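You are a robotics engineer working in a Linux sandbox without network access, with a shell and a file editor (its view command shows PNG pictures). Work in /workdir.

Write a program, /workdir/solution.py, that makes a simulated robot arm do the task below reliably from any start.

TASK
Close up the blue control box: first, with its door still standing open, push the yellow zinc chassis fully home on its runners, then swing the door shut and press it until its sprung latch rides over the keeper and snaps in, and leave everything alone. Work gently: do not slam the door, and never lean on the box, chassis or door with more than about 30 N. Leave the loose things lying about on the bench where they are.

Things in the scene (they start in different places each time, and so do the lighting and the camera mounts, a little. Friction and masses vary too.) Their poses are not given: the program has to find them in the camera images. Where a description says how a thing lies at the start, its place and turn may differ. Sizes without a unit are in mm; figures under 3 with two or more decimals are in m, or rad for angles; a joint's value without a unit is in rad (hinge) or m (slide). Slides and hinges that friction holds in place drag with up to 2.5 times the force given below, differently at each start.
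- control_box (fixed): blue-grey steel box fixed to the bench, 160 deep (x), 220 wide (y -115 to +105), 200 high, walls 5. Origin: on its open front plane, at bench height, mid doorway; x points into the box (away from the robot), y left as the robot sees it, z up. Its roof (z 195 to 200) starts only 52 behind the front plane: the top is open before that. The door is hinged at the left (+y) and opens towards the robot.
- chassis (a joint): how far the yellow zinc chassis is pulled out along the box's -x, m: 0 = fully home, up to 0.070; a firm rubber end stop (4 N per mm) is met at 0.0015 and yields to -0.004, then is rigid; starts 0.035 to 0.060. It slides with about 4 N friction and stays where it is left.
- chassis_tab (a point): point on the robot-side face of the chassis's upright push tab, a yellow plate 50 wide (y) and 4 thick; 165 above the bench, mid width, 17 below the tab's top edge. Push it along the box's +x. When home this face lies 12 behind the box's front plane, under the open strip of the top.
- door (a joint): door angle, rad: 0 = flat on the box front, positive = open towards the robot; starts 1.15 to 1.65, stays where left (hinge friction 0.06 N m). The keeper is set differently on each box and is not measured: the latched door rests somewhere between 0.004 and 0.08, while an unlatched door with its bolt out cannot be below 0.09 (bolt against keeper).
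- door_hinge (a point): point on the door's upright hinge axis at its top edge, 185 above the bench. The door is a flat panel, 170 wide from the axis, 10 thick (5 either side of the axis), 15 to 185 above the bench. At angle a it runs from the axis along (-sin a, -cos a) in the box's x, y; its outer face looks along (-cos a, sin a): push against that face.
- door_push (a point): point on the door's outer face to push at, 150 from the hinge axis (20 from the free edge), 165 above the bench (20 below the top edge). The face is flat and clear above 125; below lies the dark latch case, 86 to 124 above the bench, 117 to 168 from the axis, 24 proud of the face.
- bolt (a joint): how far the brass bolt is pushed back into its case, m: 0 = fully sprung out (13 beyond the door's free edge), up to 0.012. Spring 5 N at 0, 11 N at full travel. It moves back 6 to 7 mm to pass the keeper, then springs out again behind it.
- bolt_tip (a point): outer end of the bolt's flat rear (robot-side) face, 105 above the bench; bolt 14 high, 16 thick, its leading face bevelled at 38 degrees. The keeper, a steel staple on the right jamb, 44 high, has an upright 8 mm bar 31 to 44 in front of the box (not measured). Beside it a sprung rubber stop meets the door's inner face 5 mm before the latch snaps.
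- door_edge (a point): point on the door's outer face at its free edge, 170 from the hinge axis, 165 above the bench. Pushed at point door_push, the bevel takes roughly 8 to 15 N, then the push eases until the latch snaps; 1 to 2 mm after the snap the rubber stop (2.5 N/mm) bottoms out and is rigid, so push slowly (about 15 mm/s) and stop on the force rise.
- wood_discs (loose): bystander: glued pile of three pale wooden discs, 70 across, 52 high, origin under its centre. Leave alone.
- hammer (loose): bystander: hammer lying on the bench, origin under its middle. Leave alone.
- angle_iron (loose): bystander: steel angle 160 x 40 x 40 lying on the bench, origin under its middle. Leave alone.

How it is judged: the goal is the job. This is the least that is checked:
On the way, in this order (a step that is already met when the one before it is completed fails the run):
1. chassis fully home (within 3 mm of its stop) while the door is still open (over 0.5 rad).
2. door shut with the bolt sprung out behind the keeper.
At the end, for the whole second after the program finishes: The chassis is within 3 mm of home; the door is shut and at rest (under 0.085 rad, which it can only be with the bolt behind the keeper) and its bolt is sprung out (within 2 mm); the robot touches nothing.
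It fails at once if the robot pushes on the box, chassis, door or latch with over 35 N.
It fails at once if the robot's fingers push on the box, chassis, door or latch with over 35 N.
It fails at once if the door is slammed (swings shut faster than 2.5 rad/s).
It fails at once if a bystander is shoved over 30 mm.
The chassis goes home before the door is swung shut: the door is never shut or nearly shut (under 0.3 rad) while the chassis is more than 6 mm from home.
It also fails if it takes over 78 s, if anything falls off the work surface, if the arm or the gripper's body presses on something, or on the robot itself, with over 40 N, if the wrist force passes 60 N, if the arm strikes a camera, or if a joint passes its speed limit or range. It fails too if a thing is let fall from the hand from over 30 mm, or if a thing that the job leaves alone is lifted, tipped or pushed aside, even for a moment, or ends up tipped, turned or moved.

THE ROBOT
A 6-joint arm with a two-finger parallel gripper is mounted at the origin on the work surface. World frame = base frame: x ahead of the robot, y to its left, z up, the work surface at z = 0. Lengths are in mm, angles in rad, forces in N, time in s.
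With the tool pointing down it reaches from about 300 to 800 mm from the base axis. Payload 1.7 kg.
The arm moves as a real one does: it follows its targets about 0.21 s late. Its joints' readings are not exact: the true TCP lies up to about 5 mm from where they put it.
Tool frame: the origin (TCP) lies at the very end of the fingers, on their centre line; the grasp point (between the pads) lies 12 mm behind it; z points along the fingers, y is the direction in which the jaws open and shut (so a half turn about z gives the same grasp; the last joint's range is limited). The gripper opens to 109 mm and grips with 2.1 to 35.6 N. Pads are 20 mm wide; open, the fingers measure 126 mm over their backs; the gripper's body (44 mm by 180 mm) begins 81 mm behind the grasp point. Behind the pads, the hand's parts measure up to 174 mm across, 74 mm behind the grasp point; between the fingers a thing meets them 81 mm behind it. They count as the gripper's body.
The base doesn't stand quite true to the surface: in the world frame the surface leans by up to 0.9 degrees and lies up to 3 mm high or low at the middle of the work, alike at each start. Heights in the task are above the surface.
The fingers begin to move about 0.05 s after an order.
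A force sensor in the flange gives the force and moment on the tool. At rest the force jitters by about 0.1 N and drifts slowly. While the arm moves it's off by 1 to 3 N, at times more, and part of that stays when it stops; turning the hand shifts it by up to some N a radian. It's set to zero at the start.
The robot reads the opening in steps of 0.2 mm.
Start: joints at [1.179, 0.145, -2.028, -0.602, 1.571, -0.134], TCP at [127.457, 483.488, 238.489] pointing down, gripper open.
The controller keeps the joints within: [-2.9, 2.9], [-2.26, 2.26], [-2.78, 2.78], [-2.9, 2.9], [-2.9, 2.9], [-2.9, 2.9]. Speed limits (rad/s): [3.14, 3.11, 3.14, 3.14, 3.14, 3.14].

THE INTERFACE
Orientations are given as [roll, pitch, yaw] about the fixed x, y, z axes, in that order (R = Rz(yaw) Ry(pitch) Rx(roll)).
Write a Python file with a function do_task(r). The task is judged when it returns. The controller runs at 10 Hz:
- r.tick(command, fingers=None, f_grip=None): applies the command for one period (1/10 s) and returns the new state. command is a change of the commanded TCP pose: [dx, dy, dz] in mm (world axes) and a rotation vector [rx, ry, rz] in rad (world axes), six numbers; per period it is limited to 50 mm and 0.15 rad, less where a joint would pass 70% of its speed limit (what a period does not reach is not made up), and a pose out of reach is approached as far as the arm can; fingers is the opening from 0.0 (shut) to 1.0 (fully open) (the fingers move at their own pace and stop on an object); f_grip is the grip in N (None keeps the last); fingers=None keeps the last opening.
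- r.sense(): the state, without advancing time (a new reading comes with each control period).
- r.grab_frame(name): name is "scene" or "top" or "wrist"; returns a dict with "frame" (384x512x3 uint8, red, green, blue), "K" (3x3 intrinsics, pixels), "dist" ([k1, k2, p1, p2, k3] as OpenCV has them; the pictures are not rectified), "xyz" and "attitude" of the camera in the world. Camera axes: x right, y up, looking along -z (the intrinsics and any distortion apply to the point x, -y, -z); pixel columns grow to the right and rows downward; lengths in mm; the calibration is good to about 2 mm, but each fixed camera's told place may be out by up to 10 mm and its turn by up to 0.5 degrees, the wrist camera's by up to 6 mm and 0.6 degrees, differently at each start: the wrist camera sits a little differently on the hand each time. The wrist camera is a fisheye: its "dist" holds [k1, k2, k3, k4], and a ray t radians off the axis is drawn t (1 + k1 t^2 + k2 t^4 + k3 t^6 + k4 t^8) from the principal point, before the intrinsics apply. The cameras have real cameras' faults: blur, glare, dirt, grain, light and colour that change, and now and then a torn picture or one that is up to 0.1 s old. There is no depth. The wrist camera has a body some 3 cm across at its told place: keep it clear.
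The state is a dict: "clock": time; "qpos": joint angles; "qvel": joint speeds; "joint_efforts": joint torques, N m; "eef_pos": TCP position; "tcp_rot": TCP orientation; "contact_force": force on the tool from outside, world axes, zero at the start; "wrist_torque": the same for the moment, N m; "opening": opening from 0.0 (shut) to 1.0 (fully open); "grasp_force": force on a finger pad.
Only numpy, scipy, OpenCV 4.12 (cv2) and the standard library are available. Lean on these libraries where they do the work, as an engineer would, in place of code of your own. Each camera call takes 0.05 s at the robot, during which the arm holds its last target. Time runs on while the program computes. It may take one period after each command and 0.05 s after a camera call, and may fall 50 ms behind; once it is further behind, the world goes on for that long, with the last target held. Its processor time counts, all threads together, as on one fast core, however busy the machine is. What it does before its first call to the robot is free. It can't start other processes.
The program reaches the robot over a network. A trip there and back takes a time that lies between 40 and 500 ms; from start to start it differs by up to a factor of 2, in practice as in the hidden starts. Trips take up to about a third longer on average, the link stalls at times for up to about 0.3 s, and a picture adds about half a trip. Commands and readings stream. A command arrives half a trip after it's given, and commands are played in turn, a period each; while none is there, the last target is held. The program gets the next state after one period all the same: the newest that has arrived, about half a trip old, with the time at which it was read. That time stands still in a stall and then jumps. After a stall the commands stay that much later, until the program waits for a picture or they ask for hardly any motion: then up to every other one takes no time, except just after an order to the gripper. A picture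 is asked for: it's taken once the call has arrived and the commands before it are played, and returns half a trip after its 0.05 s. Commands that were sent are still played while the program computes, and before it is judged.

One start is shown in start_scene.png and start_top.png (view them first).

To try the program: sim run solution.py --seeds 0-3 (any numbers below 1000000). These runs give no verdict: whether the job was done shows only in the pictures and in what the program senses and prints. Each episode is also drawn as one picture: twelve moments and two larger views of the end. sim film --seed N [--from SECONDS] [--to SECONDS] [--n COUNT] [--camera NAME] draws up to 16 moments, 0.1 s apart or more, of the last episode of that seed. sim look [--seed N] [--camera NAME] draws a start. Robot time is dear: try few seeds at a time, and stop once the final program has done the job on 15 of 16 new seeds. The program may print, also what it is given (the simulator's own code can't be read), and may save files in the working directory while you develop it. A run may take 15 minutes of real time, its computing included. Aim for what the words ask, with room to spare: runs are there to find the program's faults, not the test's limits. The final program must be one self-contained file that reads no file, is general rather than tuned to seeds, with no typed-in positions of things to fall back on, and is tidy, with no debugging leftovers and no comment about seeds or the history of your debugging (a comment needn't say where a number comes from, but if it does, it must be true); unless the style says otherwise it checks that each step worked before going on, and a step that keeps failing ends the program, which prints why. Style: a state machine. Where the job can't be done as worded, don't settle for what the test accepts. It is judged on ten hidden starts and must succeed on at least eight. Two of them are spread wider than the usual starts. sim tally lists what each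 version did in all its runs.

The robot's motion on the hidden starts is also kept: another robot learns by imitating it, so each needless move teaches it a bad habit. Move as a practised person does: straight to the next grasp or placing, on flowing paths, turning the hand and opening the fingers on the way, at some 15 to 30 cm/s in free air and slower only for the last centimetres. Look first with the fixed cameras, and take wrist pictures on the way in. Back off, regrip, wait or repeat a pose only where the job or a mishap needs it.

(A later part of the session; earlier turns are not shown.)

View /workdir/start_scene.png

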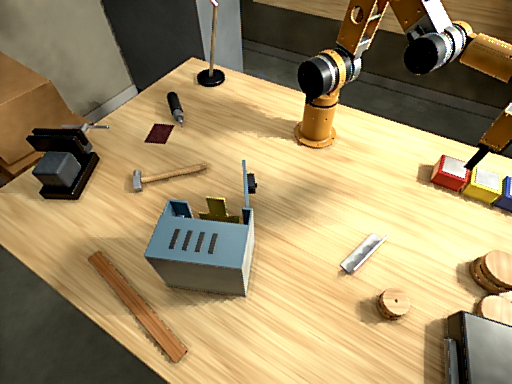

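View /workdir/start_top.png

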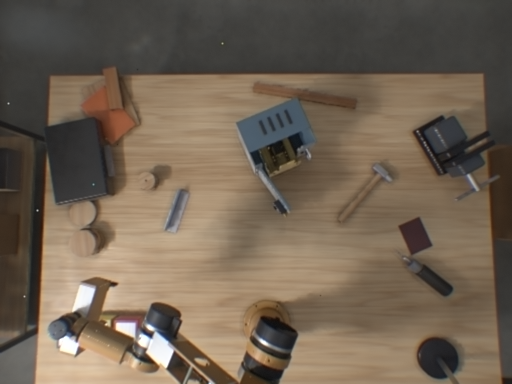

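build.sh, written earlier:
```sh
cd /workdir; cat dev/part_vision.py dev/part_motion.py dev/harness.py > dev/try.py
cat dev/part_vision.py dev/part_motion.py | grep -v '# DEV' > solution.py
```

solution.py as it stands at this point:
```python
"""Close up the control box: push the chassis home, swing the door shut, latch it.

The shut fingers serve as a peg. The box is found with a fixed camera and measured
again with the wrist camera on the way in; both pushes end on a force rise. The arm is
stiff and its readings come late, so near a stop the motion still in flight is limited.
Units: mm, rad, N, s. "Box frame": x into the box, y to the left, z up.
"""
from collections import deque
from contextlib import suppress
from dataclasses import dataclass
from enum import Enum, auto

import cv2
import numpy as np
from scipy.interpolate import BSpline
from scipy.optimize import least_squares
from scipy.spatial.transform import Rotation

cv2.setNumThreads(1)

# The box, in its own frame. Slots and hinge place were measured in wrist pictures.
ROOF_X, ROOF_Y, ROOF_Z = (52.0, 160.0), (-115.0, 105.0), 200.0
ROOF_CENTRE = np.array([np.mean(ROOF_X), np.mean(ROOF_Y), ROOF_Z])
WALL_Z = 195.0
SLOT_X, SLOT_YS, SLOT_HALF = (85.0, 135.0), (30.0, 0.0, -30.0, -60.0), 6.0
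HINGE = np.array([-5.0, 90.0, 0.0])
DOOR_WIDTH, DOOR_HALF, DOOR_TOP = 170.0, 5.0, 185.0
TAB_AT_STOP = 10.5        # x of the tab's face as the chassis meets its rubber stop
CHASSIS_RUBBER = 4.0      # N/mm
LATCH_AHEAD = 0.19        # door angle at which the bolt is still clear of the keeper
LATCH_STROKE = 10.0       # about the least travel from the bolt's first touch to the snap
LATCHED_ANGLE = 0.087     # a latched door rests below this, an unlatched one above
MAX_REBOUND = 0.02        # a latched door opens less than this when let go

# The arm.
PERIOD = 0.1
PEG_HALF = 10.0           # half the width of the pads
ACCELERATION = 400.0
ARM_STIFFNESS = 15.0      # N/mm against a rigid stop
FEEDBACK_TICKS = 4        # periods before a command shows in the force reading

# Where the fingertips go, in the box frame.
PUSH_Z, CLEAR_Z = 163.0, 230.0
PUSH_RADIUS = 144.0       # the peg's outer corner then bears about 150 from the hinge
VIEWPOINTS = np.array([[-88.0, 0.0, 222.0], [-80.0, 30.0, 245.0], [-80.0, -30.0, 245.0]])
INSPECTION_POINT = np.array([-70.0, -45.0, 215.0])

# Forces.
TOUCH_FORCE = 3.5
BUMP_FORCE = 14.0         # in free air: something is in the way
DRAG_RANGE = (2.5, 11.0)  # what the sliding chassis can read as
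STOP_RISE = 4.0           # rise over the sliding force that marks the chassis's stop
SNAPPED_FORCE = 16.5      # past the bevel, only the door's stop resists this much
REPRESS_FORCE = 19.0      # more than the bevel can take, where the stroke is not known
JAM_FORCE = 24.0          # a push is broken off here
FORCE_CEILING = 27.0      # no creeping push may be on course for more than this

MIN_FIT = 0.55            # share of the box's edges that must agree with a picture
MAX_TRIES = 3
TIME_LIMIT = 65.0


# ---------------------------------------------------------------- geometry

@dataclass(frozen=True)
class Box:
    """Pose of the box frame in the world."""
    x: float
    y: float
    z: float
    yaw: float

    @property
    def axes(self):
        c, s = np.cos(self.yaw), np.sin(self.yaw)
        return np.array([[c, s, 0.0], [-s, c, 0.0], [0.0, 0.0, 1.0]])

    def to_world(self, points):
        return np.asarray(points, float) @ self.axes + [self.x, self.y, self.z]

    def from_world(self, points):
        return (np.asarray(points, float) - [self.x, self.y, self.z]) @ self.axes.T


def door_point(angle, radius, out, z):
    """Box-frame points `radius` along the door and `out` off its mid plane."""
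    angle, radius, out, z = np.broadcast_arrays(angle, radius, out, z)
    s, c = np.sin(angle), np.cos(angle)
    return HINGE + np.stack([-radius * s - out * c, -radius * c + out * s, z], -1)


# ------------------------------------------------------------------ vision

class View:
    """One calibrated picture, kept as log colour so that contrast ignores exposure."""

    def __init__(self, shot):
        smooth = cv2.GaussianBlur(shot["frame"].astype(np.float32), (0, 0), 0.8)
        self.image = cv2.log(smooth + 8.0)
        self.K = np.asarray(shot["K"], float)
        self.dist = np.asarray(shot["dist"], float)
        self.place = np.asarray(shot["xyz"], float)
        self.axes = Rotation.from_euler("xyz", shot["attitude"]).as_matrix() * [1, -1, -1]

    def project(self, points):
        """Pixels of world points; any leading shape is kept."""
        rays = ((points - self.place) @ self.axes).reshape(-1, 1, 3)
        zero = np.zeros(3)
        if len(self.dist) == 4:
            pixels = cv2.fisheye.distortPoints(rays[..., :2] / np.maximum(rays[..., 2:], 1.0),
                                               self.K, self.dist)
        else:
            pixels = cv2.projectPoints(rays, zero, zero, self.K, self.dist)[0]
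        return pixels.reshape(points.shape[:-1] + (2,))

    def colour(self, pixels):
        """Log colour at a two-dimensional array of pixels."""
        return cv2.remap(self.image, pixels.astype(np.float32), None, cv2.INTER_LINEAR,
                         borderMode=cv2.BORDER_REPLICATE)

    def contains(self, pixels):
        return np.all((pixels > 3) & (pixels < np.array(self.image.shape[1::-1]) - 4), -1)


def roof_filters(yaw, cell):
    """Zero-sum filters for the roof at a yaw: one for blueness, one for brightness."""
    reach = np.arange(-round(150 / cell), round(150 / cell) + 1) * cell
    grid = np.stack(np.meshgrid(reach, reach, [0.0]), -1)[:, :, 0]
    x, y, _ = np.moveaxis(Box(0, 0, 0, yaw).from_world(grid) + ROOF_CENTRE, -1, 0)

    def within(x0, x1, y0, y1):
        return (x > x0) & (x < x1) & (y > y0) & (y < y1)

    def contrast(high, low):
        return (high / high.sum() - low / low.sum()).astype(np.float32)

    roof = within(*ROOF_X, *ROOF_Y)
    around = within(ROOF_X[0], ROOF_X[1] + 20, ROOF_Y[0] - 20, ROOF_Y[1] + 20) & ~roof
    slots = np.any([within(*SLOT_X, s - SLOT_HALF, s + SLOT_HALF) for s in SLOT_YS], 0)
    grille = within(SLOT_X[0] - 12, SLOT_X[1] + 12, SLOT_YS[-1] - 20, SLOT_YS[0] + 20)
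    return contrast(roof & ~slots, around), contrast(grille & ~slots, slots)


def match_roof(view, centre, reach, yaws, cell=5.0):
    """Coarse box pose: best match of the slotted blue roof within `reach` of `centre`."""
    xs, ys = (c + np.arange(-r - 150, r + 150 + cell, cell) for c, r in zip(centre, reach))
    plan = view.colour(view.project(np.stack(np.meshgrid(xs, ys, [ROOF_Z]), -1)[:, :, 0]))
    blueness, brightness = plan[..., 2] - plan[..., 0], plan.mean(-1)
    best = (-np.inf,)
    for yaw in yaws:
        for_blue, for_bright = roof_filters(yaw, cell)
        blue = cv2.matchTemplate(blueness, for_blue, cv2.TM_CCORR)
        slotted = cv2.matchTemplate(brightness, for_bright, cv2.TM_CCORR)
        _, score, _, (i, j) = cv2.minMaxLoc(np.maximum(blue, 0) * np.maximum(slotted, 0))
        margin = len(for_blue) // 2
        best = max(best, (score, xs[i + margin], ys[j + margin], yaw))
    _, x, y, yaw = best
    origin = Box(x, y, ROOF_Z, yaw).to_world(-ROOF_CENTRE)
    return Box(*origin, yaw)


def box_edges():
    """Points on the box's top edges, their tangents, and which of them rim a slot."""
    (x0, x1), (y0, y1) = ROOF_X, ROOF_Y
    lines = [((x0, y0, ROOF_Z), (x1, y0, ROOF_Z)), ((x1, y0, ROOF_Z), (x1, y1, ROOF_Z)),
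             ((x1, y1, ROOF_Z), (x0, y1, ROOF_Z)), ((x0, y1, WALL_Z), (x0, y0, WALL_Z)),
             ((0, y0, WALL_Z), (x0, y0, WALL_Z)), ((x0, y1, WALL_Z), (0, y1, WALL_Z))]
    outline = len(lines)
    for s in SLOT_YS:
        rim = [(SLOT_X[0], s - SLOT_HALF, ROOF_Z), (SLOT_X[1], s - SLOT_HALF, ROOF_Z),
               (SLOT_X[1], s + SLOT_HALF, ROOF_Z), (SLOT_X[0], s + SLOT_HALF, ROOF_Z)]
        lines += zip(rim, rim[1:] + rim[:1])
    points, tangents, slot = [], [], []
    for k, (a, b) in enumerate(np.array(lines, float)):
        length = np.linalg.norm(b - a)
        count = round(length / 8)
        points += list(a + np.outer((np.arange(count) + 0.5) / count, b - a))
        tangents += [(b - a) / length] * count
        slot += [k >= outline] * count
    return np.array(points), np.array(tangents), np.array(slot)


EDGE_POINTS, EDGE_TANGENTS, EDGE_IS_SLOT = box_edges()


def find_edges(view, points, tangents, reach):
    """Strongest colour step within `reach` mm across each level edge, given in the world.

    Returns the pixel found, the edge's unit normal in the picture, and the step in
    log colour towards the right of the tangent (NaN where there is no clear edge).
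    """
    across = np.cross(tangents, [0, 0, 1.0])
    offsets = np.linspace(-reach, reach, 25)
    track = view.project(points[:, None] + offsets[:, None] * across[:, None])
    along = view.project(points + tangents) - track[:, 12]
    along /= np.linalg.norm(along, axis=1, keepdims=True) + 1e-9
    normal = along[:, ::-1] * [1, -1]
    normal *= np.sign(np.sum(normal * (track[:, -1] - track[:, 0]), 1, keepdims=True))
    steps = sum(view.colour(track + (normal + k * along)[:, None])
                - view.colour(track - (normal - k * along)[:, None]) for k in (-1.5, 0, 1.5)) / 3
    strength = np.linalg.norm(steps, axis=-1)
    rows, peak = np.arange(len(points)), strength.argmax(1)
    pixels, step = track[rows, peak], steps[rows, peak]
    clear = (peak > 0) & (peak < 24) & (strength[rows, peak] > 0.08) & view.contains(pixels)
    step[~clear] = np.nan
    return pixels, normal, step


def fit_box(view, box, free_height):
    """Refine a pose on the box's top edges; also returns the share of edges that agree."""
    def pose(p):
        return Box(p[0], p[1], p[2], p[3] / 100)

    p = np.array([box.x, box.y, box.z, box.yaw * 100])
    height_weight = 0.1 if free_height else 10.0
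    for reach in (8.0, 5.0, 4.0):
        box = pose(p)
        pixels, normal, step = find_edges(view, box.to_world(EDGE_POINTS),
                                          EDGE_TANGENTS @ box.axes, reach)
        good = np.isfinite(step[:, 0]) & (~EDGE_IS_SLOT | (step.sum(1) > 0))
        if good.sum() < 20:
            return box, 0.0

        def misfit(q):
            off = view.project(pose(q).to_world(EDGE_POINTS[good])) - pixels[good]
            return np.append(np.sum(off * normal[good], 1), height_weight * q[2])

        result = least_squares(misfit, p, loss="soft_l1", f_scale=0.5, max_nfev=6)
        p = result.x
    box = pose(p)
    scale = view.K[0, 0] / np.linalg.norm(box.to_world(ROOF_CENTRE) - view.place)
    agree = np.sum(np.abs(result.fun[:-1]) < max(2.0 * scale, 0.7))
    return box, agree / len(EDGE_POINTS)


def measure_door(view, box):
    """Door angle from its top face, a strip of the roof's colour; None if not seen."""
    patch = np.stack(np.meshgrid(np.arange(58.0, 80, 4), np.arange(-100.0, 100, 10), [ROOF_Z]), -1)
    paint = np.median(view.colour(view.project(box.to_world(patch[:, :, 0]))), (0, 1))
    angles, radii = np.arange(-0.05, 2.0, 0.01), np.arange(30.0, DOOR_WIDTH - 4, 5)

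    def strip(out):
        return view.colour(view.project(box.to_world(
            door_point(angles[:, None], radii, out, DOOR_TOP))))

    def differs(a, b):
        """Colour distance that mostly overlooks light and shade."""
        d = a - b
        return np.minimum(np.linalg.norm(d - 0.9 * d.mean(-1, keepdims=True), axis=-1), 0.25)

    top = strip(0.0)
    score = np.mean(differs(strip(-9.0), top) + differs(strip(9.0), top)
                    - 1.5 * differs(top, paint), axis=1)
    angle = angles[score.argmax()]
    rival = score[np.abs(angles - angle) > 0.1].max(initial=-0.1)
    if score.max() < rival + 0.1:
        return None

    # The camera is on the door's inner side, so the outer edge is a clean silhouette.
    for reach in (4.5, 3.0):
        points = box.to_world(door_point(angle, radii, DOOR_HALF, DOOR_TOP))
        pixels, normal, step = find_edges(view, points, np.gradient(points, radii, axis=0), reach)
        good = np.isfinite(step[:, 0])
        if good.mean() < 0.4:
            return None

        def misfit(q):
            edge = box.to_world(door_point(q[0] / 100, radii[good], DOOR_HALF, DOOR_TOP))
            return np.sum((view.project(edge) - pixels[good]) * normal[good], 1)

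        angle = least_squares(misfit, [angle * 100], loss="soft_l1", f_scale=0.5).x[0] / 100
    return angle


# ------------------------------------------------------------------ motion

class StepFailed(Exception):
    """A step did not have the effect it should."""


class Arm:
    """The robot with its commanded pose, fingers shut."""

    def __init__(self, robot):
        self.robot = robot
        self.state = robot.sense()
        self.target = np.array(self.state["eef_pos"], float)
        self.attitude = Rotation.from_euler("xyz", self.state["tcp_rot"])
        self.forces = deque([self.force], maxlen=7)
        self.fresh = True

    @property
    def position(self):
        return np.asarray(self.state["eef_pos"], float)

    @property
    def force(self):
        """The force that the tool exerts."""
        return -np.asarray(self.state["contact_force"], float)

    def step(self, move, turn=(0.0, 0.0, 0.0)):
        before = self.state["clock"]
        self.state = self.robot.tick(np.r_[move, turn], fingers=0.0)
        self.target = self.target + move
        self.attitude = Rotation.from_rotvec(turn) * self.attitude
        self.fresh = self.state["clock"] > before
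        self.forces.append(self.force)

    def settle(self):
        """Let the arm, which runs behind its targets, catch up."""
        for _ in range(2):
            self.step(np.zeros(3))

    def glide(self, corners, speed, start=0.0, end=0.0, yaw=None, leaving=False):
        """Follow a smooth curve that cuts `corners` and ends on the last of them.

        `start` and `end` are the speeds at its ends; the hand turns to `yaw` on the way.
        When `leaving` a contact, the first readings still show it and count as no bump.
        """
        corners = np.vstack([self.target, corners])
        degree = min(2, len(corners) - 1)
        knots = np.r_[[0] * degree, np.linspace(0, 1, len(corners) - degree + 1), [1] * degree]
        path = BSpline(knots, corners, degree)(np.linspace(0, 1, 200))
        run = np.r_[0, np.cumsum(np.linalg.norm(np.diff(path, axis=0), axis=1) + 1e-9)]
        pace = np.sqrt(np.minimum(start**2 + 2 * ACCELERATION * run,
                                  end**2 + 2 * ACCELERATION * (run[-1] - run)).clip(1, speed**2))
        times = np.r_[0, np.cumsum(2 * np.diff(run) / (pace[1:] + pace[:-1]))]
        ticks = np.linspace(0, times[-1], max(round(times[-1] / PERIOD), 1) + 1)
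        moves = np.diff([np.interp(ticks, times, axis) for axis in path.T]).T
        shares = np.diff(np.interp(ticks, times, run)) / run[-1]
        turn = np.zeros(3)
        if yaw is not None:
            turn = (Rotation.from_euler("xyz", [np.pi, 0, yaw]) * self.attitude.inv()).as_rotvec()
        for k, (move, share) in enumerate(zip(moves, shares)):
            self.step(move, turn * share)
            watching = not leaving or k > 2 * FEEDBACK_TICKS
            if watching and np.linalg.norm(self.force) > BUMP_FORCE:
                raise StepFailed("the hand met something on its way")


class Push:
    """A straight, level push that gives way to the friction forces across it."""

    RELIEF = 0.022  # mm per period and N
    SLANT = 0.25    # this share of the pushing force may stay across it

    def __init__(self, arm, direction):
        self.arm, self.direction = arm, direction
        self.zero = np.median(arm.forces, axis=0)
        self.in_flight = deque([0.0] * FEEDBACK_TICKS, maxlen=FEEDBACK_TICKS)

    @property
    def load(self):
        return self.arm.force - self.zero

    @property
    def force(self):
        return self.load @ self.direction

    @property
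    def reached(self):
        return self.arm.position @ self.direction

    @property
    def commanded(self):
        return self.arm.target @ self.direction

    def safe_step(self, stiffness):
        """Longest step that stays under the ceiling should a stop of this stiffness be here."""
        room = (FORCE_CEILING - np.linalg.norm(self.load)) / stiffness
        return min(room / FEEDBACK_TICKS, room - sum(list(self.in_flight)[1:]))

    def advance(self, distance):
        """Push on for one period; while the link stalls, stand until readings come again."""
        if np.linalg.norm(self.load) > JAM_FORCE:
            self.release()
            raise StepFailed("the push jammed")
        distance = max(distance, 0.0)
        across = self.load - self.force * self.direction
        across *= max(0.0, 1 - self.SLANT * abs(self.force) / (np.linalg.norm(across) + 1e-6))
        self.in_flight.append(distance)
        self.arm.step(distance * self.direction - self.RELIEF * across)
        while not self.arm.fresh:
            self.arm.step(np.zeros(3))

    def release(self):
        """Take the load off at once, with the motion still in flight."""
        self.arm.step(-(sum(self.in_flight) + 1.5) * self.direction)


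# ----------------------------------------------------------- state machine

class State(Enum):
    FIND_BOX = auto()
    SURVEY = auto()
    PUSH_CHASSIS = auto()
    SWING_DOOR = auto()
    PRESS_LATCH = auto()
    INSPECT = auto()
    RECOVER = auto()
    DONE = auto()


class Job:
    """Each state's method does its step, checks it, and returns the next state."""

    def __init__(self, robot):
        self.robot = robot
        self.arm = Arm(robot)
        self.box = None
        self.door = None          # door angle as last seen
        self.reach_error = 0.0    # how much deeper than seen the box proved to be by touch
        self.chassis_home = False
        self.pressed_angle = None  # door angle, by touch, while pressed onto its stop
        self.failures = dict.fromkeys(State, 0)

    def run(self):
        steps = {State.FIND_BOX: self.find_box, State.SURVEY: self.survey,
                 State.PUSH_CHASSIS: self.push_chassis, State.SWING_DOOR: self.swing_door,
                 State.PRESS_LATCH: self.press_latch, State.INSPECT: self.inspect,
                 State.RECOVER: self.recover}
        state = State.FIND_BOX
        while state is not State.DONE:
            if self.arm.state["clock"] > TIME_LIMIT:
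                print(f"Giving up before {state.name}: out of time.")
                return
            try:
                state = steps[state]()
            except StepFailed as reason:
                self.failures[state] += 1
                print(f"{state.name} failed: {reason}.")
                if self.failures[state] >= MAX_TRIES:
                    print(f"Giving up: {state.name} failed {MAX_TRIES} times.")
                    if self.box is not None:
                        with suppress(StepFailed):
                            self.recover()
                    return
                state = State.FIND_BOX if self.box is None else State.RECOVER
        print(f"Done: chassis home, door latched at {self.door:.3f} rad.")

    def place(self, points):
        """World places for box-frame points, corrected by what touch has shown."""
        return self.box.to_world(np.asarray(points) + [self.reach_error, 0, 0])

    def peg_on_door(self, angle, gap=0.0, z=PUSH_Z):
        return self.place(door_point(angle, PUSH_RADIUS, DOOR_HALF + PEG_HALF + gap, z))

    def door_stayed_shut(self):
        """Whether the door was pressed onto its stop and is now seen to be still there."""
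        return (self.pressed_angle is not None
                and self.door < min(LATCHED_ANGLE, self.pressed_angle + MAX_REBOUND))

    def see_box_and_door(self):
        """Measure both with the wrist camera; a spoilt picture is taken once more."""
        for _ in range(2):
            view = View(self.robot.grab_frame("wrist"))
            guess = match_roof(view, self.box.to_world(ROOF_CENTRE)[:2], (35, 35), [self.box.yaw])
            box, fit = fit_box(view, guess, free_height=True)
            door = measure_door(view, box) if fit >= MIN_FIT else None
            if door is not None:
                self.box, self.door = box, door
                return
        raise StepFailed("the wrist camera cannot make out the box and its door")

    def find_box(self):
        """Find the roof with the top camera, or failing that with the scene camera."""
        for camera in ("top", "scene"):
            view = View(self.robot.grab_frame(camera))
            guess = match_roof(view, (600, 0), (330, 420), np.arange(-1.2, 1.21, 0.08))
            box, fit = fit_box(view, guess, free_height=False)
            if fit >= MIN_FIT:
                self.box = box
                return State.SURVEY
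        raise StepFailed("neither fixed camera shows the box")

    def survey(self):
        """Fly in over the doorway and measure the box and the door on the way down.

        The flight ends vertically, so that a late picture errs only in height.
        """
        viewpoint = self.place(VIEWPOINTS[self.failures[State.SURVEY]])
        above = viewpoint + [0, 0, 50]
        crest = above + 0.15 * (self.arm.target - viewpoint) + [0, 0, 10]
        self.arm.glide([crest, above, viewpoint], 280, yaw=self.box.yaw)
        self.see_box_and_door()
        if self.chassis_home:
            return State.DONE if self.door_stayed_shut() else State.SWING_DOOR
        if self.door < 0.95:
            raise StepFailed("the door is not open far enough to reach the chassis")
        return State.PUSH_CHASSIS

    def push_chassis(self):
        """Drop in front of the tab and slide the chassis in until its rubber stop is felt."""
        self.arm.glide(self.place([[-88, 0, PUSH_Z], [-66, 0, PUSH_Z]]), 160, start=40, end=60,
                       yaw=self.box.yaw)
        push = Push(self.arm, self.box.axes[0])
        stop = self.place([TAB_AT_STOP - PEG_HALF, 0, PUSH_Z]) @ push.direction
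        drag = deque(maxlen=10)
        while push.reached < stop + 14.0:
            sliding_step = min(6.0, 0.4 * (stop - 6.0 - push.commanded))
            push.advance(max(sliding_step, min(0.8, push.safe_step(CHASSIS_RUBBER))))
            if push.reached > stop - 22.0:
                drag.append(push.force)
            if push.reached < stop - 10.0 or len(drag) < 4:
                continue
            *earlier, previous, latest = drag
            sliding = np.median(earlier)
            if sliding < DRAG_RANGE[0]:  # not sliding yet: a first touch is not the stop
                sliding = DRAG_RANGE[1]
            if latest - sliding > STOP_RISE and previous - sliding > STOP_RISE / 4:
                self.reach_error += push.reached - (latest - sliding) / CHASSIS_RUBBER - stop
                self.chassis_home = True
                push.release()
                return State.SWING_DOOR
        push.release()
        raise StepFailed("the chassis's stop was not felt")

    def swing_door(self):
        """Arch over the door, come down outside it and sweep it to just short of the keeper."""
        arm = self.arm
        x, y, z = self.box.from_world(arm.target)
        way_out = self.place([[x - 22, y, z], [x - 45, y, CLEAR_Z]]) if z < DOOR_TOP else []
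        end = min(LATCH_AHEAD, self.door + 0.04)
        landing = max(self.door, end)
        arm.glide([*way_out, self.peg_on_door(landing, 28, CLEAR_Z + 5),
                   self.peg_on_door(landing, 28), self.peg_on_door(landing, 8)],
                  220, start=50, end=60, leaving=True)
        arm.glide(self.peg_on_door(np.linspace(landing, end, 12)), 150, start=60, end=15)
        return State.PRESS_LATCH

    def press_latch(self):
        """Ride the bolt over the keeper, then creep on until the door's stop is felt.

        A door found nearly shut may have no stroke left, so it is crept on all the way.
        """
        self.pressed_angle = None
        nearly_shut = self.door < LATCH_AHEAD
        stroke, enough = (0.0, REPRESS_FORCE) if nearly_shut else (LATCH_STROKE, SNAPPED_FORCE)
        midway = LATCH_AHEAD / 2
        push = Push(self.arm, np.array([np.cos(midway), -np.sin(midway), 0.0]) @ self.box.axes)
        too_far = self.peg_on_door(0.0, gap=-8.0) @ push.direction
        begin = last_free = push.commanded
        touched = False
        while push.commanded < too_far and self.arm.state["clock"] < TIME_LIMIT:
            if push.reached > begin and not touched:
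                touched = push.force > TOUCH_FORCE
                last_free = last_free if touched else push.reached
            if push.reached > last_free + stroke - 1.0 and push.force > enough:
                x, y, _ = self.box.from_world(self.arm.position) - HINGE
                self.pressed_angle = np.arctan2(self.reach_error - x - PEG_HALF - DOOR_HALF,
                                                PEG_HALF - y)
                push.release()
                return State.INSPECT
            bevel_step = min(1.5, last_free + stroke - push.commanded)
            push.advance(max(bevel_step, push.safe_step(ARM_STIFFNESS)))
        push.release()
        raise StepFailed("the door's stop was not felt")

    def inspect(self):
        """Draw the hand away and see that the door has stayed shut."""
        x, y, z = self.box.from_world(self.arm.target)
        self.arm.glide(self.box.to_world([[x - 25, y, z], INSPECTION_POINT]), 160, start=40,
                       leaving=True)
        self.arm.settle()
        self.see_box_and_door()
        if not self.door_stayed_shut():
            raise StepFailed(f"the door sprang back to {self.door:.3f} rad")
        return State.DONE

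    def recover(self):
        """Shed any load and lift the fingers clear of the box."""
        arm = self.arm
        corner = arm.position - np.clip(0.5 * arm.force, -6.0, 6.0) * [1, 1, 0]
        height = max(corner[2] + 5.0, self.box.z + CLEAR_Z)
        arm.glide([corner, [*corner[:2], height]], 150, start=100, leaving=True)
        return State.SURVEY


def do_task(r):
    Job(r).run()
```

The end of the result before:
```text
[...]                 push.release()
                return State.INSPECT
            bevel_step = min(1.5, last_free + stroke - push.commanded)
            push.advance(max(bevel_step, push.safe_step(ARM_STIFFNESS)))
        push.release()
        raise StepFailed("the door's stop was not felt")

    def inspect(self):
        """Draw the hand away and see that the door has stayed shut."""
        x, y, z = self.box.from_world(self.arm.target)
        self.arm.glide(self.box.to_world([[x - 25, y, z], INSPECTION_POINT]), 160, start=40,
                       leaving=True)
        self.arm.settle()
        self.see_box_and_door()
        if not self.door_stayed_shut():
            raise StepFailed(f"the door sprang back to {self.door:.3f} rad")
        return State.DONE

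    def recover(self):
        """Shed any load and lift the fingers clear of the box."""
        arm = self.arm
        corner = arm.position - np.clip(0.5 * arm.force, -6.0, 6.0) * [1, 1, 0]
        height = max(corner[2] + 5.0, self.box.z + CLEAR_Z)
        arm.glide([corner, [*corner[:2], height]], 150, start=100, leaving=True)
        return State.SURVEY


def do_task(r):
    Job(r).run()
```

```bash
cd /workdir; python3 - <<'E'
def sub(s,a,b):
    assert s.count(a)==1,a
    return s.replace(a,b)
s=open('dev/part_motion.py').read()
s=sub(s,'''                touched = push.force > TOUCH_FORCE
''','''                # A long gap in the readings could hide the bevel, so it counts as a touch.
                touched = push.force > TOUCH_FORCE or push.reached > last_free + 4.0
''')
s=sub(s,"None          # door angle as","None           # door angle as")
s=sub(s,"0.0    # how much","0.0     # how much")
open('dev/part_motion.py','w').write(s)
E
sh dev/build.sh; sim run solution.py --seeds 100-103; sim run solution.py --seeds 104-107
```

```text
seed 100: ran (17.46 s)
  peaks (forces smoothed over 0.04 s; joint_speed as a share of its limit): {'wrist_N': 19.09, 'joint_speed': 0.21}
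  printed:
    Done: chassis home, door latched at 0.000 rad.
seed 101: ran (16.23 s)
  peaks (forces smoothed over 0.04 s; joint_speed as a share of its limit): {'wrist_N': 24.67, 'joint_speed': 0.22}
  printed:
    Done: chassis home, door latched at 0.053 rad.
seed 102: ran (15.82 s)
  peaks (forces smoothed over 0.04 s; joint_speed as a share of its limit): {'wrist_N': 18.85, 'joint_speed': 0.2}
  printed:
    Done: chassis home, door latched at 0.025 rad.
seed 103: ran (17.1 s)
  peaks (forces smoothed over 0.04 s; joint_speed as a share of its limit): {'wrist_N': 18.58, 'joint_speed': 0.23}
  printed:
    Done: chassis home, door latched at 0.014 rad.
seed 100 drawn, picture: /workdir/pics/film_27_100.png
seed 101 drawn, picture: /workdir/pics/film_27_101.png
seed 102 drawn, picture: /workdir/pics/film_27_102.png
seed 103 drawn, picture: /workdir/pics/film_27_103.png
4 run
seed 104: ran (15.85 s)
  peaks (forces smoothed over 0.04 s; joint_speed as a share of its limit): {'wrist_N': 20.32, 'joint_speed': 0.21}
  printed:
    Done: chassis home, door latched at 0.046 rad.
seed 105: ran (15.92 s)
  peaks (forces smoothed over 0.04 s; joint_speed as a share of its limit): {'wrist_N': 21.35, 'joint_speed': 0.2}
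  printed:
    Done: chassis home, door latched at 0.039 rad.
seed 106: ran (16.22 s)
  peaks (forces smoothed over 0.04 s; joint_speed as a share of its limit): {'wrist_N': 19.62, 'joint_speed': 0.22}
  printed:
    Done: chassis home, door latched at 0.007 rad.
seed 107: ran (17.14 s)
  peaks (forces smoothed over 0.04 s; joint_speed as a share of its limit): {'wrist_N': 21.29, 'joint_speed': 0.23}
  printed:
    Done: chassis home, door latched at 0.032 rad.
seed 104 drawn, picture: /workdir/pics/film_31_104.png
seed 105 drawn, picture: /workdir/pics/film_31_105.png
seed 106 drawn, picture: /workdir/pics/film_31_106.png
seed 107 drawn, picture: /workdir/pics/film_31_107.png
4 run
```

```bash
cd /workdir; sim run solution.py --seeds 108-111; sim run solution.py --seeds 112-115; python3 - <<'E'
import cv2,glob,numpy as np
W=[];T=[]
for s in range(100,116):
    im=cv2.imread(sorted(glob.glob(f'/workdir/pics/film_*_{s}.png'))[-1])
    w=cv2.resize(im[690:930,160:400],None,fx=2,fy=2,interpolation=cv2.INTER_CUBIC); cv2.putText(w,str(s),(5,20),0,.7,(0,0,255),2); W.append(w)
cv2.imwrite('/workdir/pics/a.png',np.vstack([np.hstack(W[i:i+4]) for i in range(0,16,4)]))
E
```

View /workdir/pics/a.png

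View /workdir/pics/film_27_101.png

```text
seed 108: ran (15.98 s)
  peaks (forces smoothed over 0.04 s; joint_speed as a share of its limit): {'wrist_N': 20.9, 'joint_speed': 0.19}
  printed:
    Done: chassis home, door latched at 0.055 rad.
seed 109: ran (16.37 s)
  peaks (forces smoothed over 0.04 s; joint_speed as a share of its limit): {'wrist_N': 20.11, 'joint_speed': 0.21}
  printed:
    Done: chassis home, door latched at 0.033 rad.
seed 110: ran (16.89 s)
  peaks (forces smoothed over 0.04 s; joint_speed as a share of its limit): {'wrist_N': 22.11, 'joint_speed': 0.23}
  printed:
    Done: chassis home, door latched at 0.053 rad.
seed 111: ran (16.79 s)
  peaks (forces smoothed over 0.04 s; joint_speed as a share of its limit): {'wrist_N': 22.19, 'joint_speed': 0.22}
  printed:
    Done: chassis home, door latched at 0.016 rad.
seed 108 drawn, picture: /workdir/pics/film_35_108.png
seed 109 drawn, picture: /workdir/pics/film_35_109.png
seed 110 drawn, picture: /workdir/pics/film_35_110.png
seed 111 drawn, picture: /workdir/pics/film_35_111.png
4 run
seed 112: ran (15.06 s)
  peaks (forces smoothed over 0.04 s; joint_speed as a share of its limit): {'wrist_N': 22.41, 'joint_speed': 0.21}
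  printed:
    Done: chassis home, door latched at 0.069 rad.
seed 113: ran (16.09 s)
  peaks (forces smoothed over 0.04 s; joint_speed as a share of its limit): {'wrist_N': 20.17, 'joint_speed': 0.23}
  printed:
    Done: chassis home, door latched at 0.047 rad.
seed 114: ran (16.9 s)
  peaks (forces smoothed over 0.04 s; joint_speed as a share of its limit): {'wrist_N': 21.96, 'joint_speed': 0.23}
  printed:
    Done: chassis home, door latched at 0.015 rad.
seed 115: ran (16.6 s)
  peaks (forces smoothed over 0.04 s; joint_speed as a share of its limit): {'wrist_N': 20.05, 'joint_speed': 0.21}
  printed:
    Done: chassis home, door latched at 0.003 rad.
seed 112 drawn, picture: /workdir/pics/film_39_112.png
seed 113 drawn, picture: /workdir/pics/film_39_113.png
seed 114 drawn, picture: /workdir/pics/film_39_114.png
seed 115 drawn, picture: /workdir/pics/film_39_115.png
4 run
```

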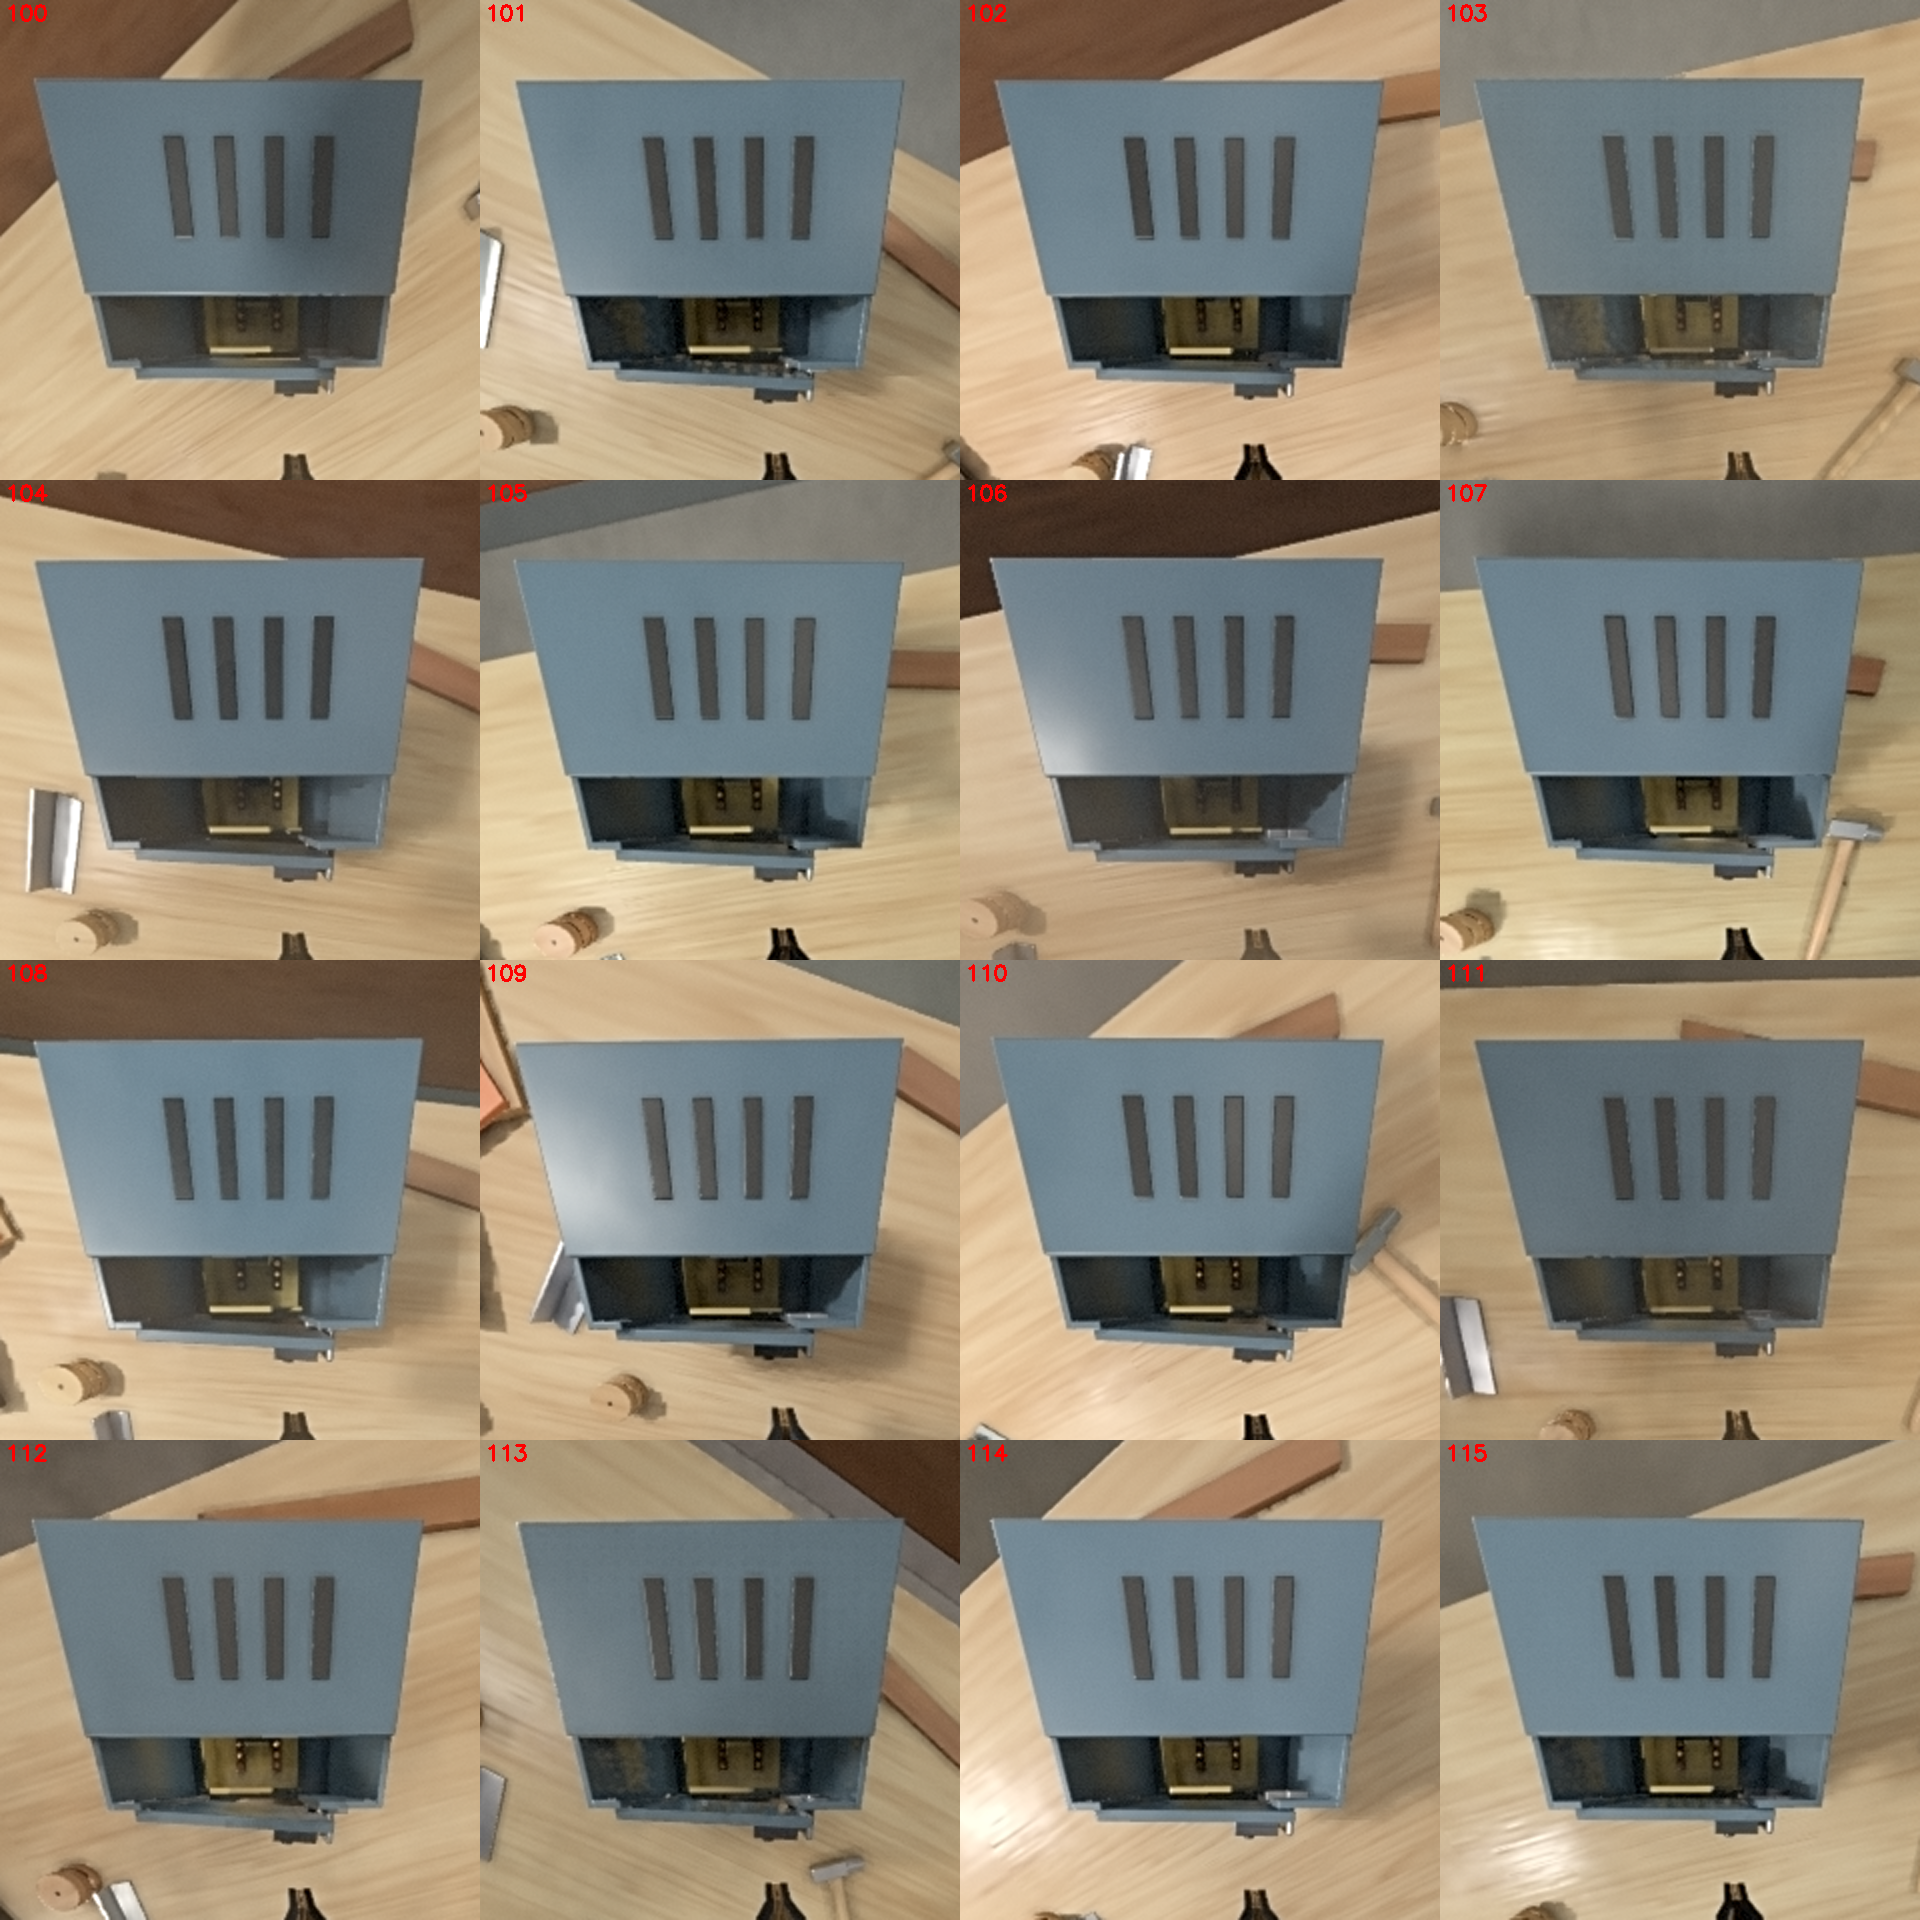

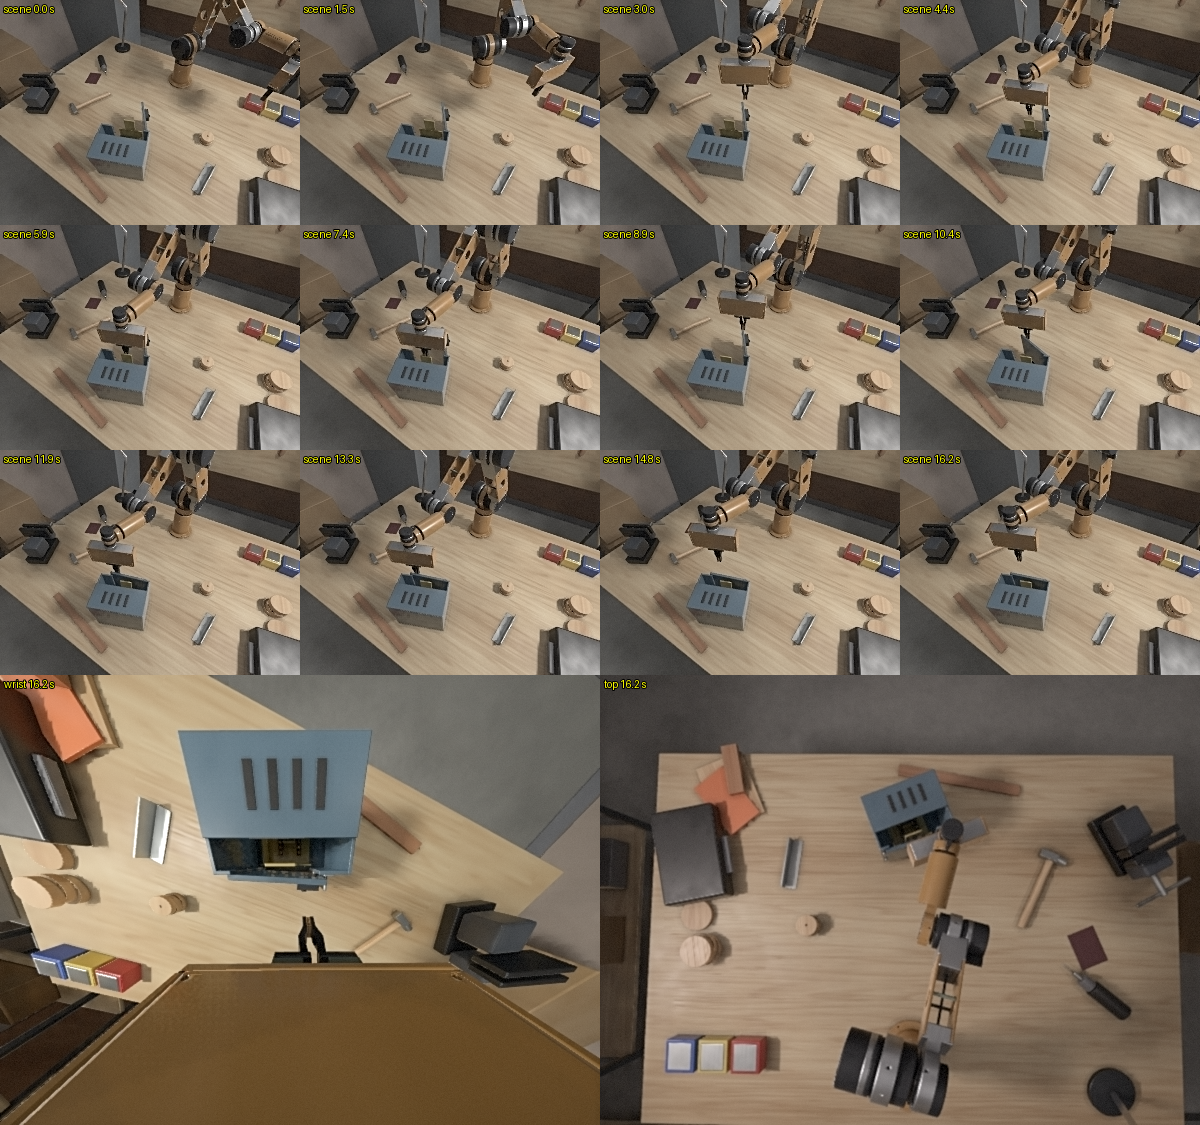

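```bash
cd /workdir; sim film --seed 102 --from 8.8 --to 10.3 --n 16 --camera wrist; sim tally | tail -25; grep -n "DEV\|seed\|open(" solution.py; python3 -c "import ast;ast.parse(open('solution.py').read())"
```

View /workdir/pics/film_27_102.png

```text
picture: /workdir/pics/part_0_102.png
version 1, dev/grab.py: 8 runs, on seeds 0-7; peak wrist force 0 N, highest fall 0 mm, largest shift of a thing to be left alone 0 mm
version 2, dev/survey.py: 2 runs, on seeds 3-4; peak wrist force 1 N, highest fall 0 mm, largest shift of a thing to be left alone 0 mm
version 3, dev/try.py: 1 runs, on seeds 3; peak wrist force 58 N, highest fall 0 mm, largest shift of a thing to be left alone 0 mm
version 4, dev/try.py: 1 runs, on seeds 3; peak wrist force 19 N, highest fall 0 mm, largest shift of a thing to be left alone 0 mm
version 5, dev/try.py: 4 runs, on seeds 4-7; peak wrist force 24 N, highest fall 0 mm, largest shift of a thing to be left alone 0 mm
version 6, dev/try.py: 4 runs, on seeds 0-2,6; peak wrist force 22 N, highest fall 0 mm, largest shift of a thing to be left alone 0 mm
version 7, dev/fault.py: 1 runs, on seeds 4; peak wrist force 20 N, highest fall 0 mm, largest shift of a thing to be left alone 0 mm
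version 8, dev/faultA.py: 1 runs, on seeds 3; peak wrist force 23 N, highest fall 0 mm, largest shift of a thing to be left alone 0 mm
version 9, dev/faultB.py: 1 runs, on seeds 6; peak wrist force 21 N, highest fall 0 mm, largest shift of a thing to be left alone 0 mm
version 10, solution.py as it stands: 16 runs, on seeds 100-115; peak wrist force 25 N, highest fall 0 mm, largest shift of a thing to be left alone 0 mm
```

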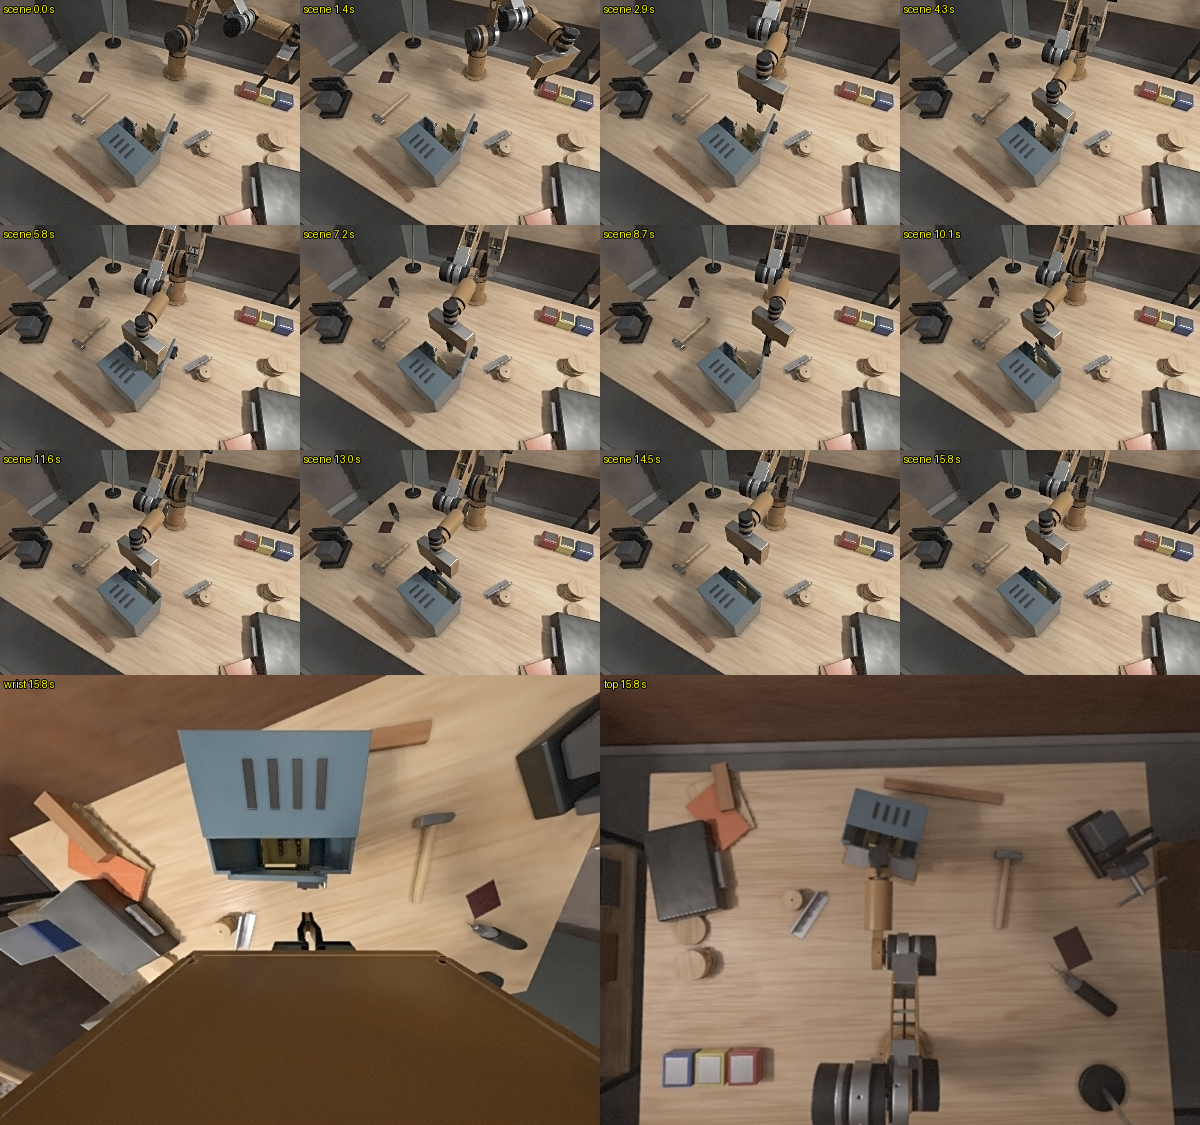

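View /workdir/pics/part_0_102.png

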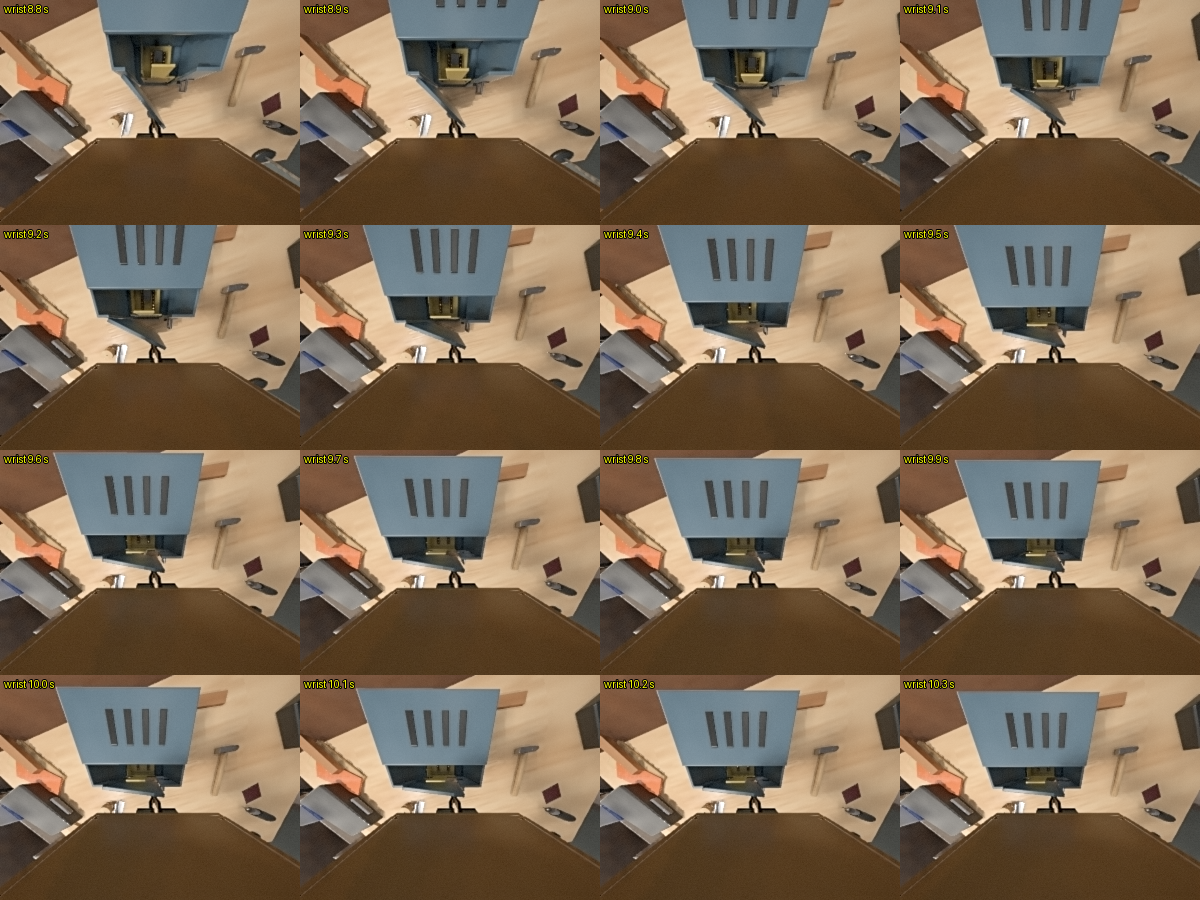

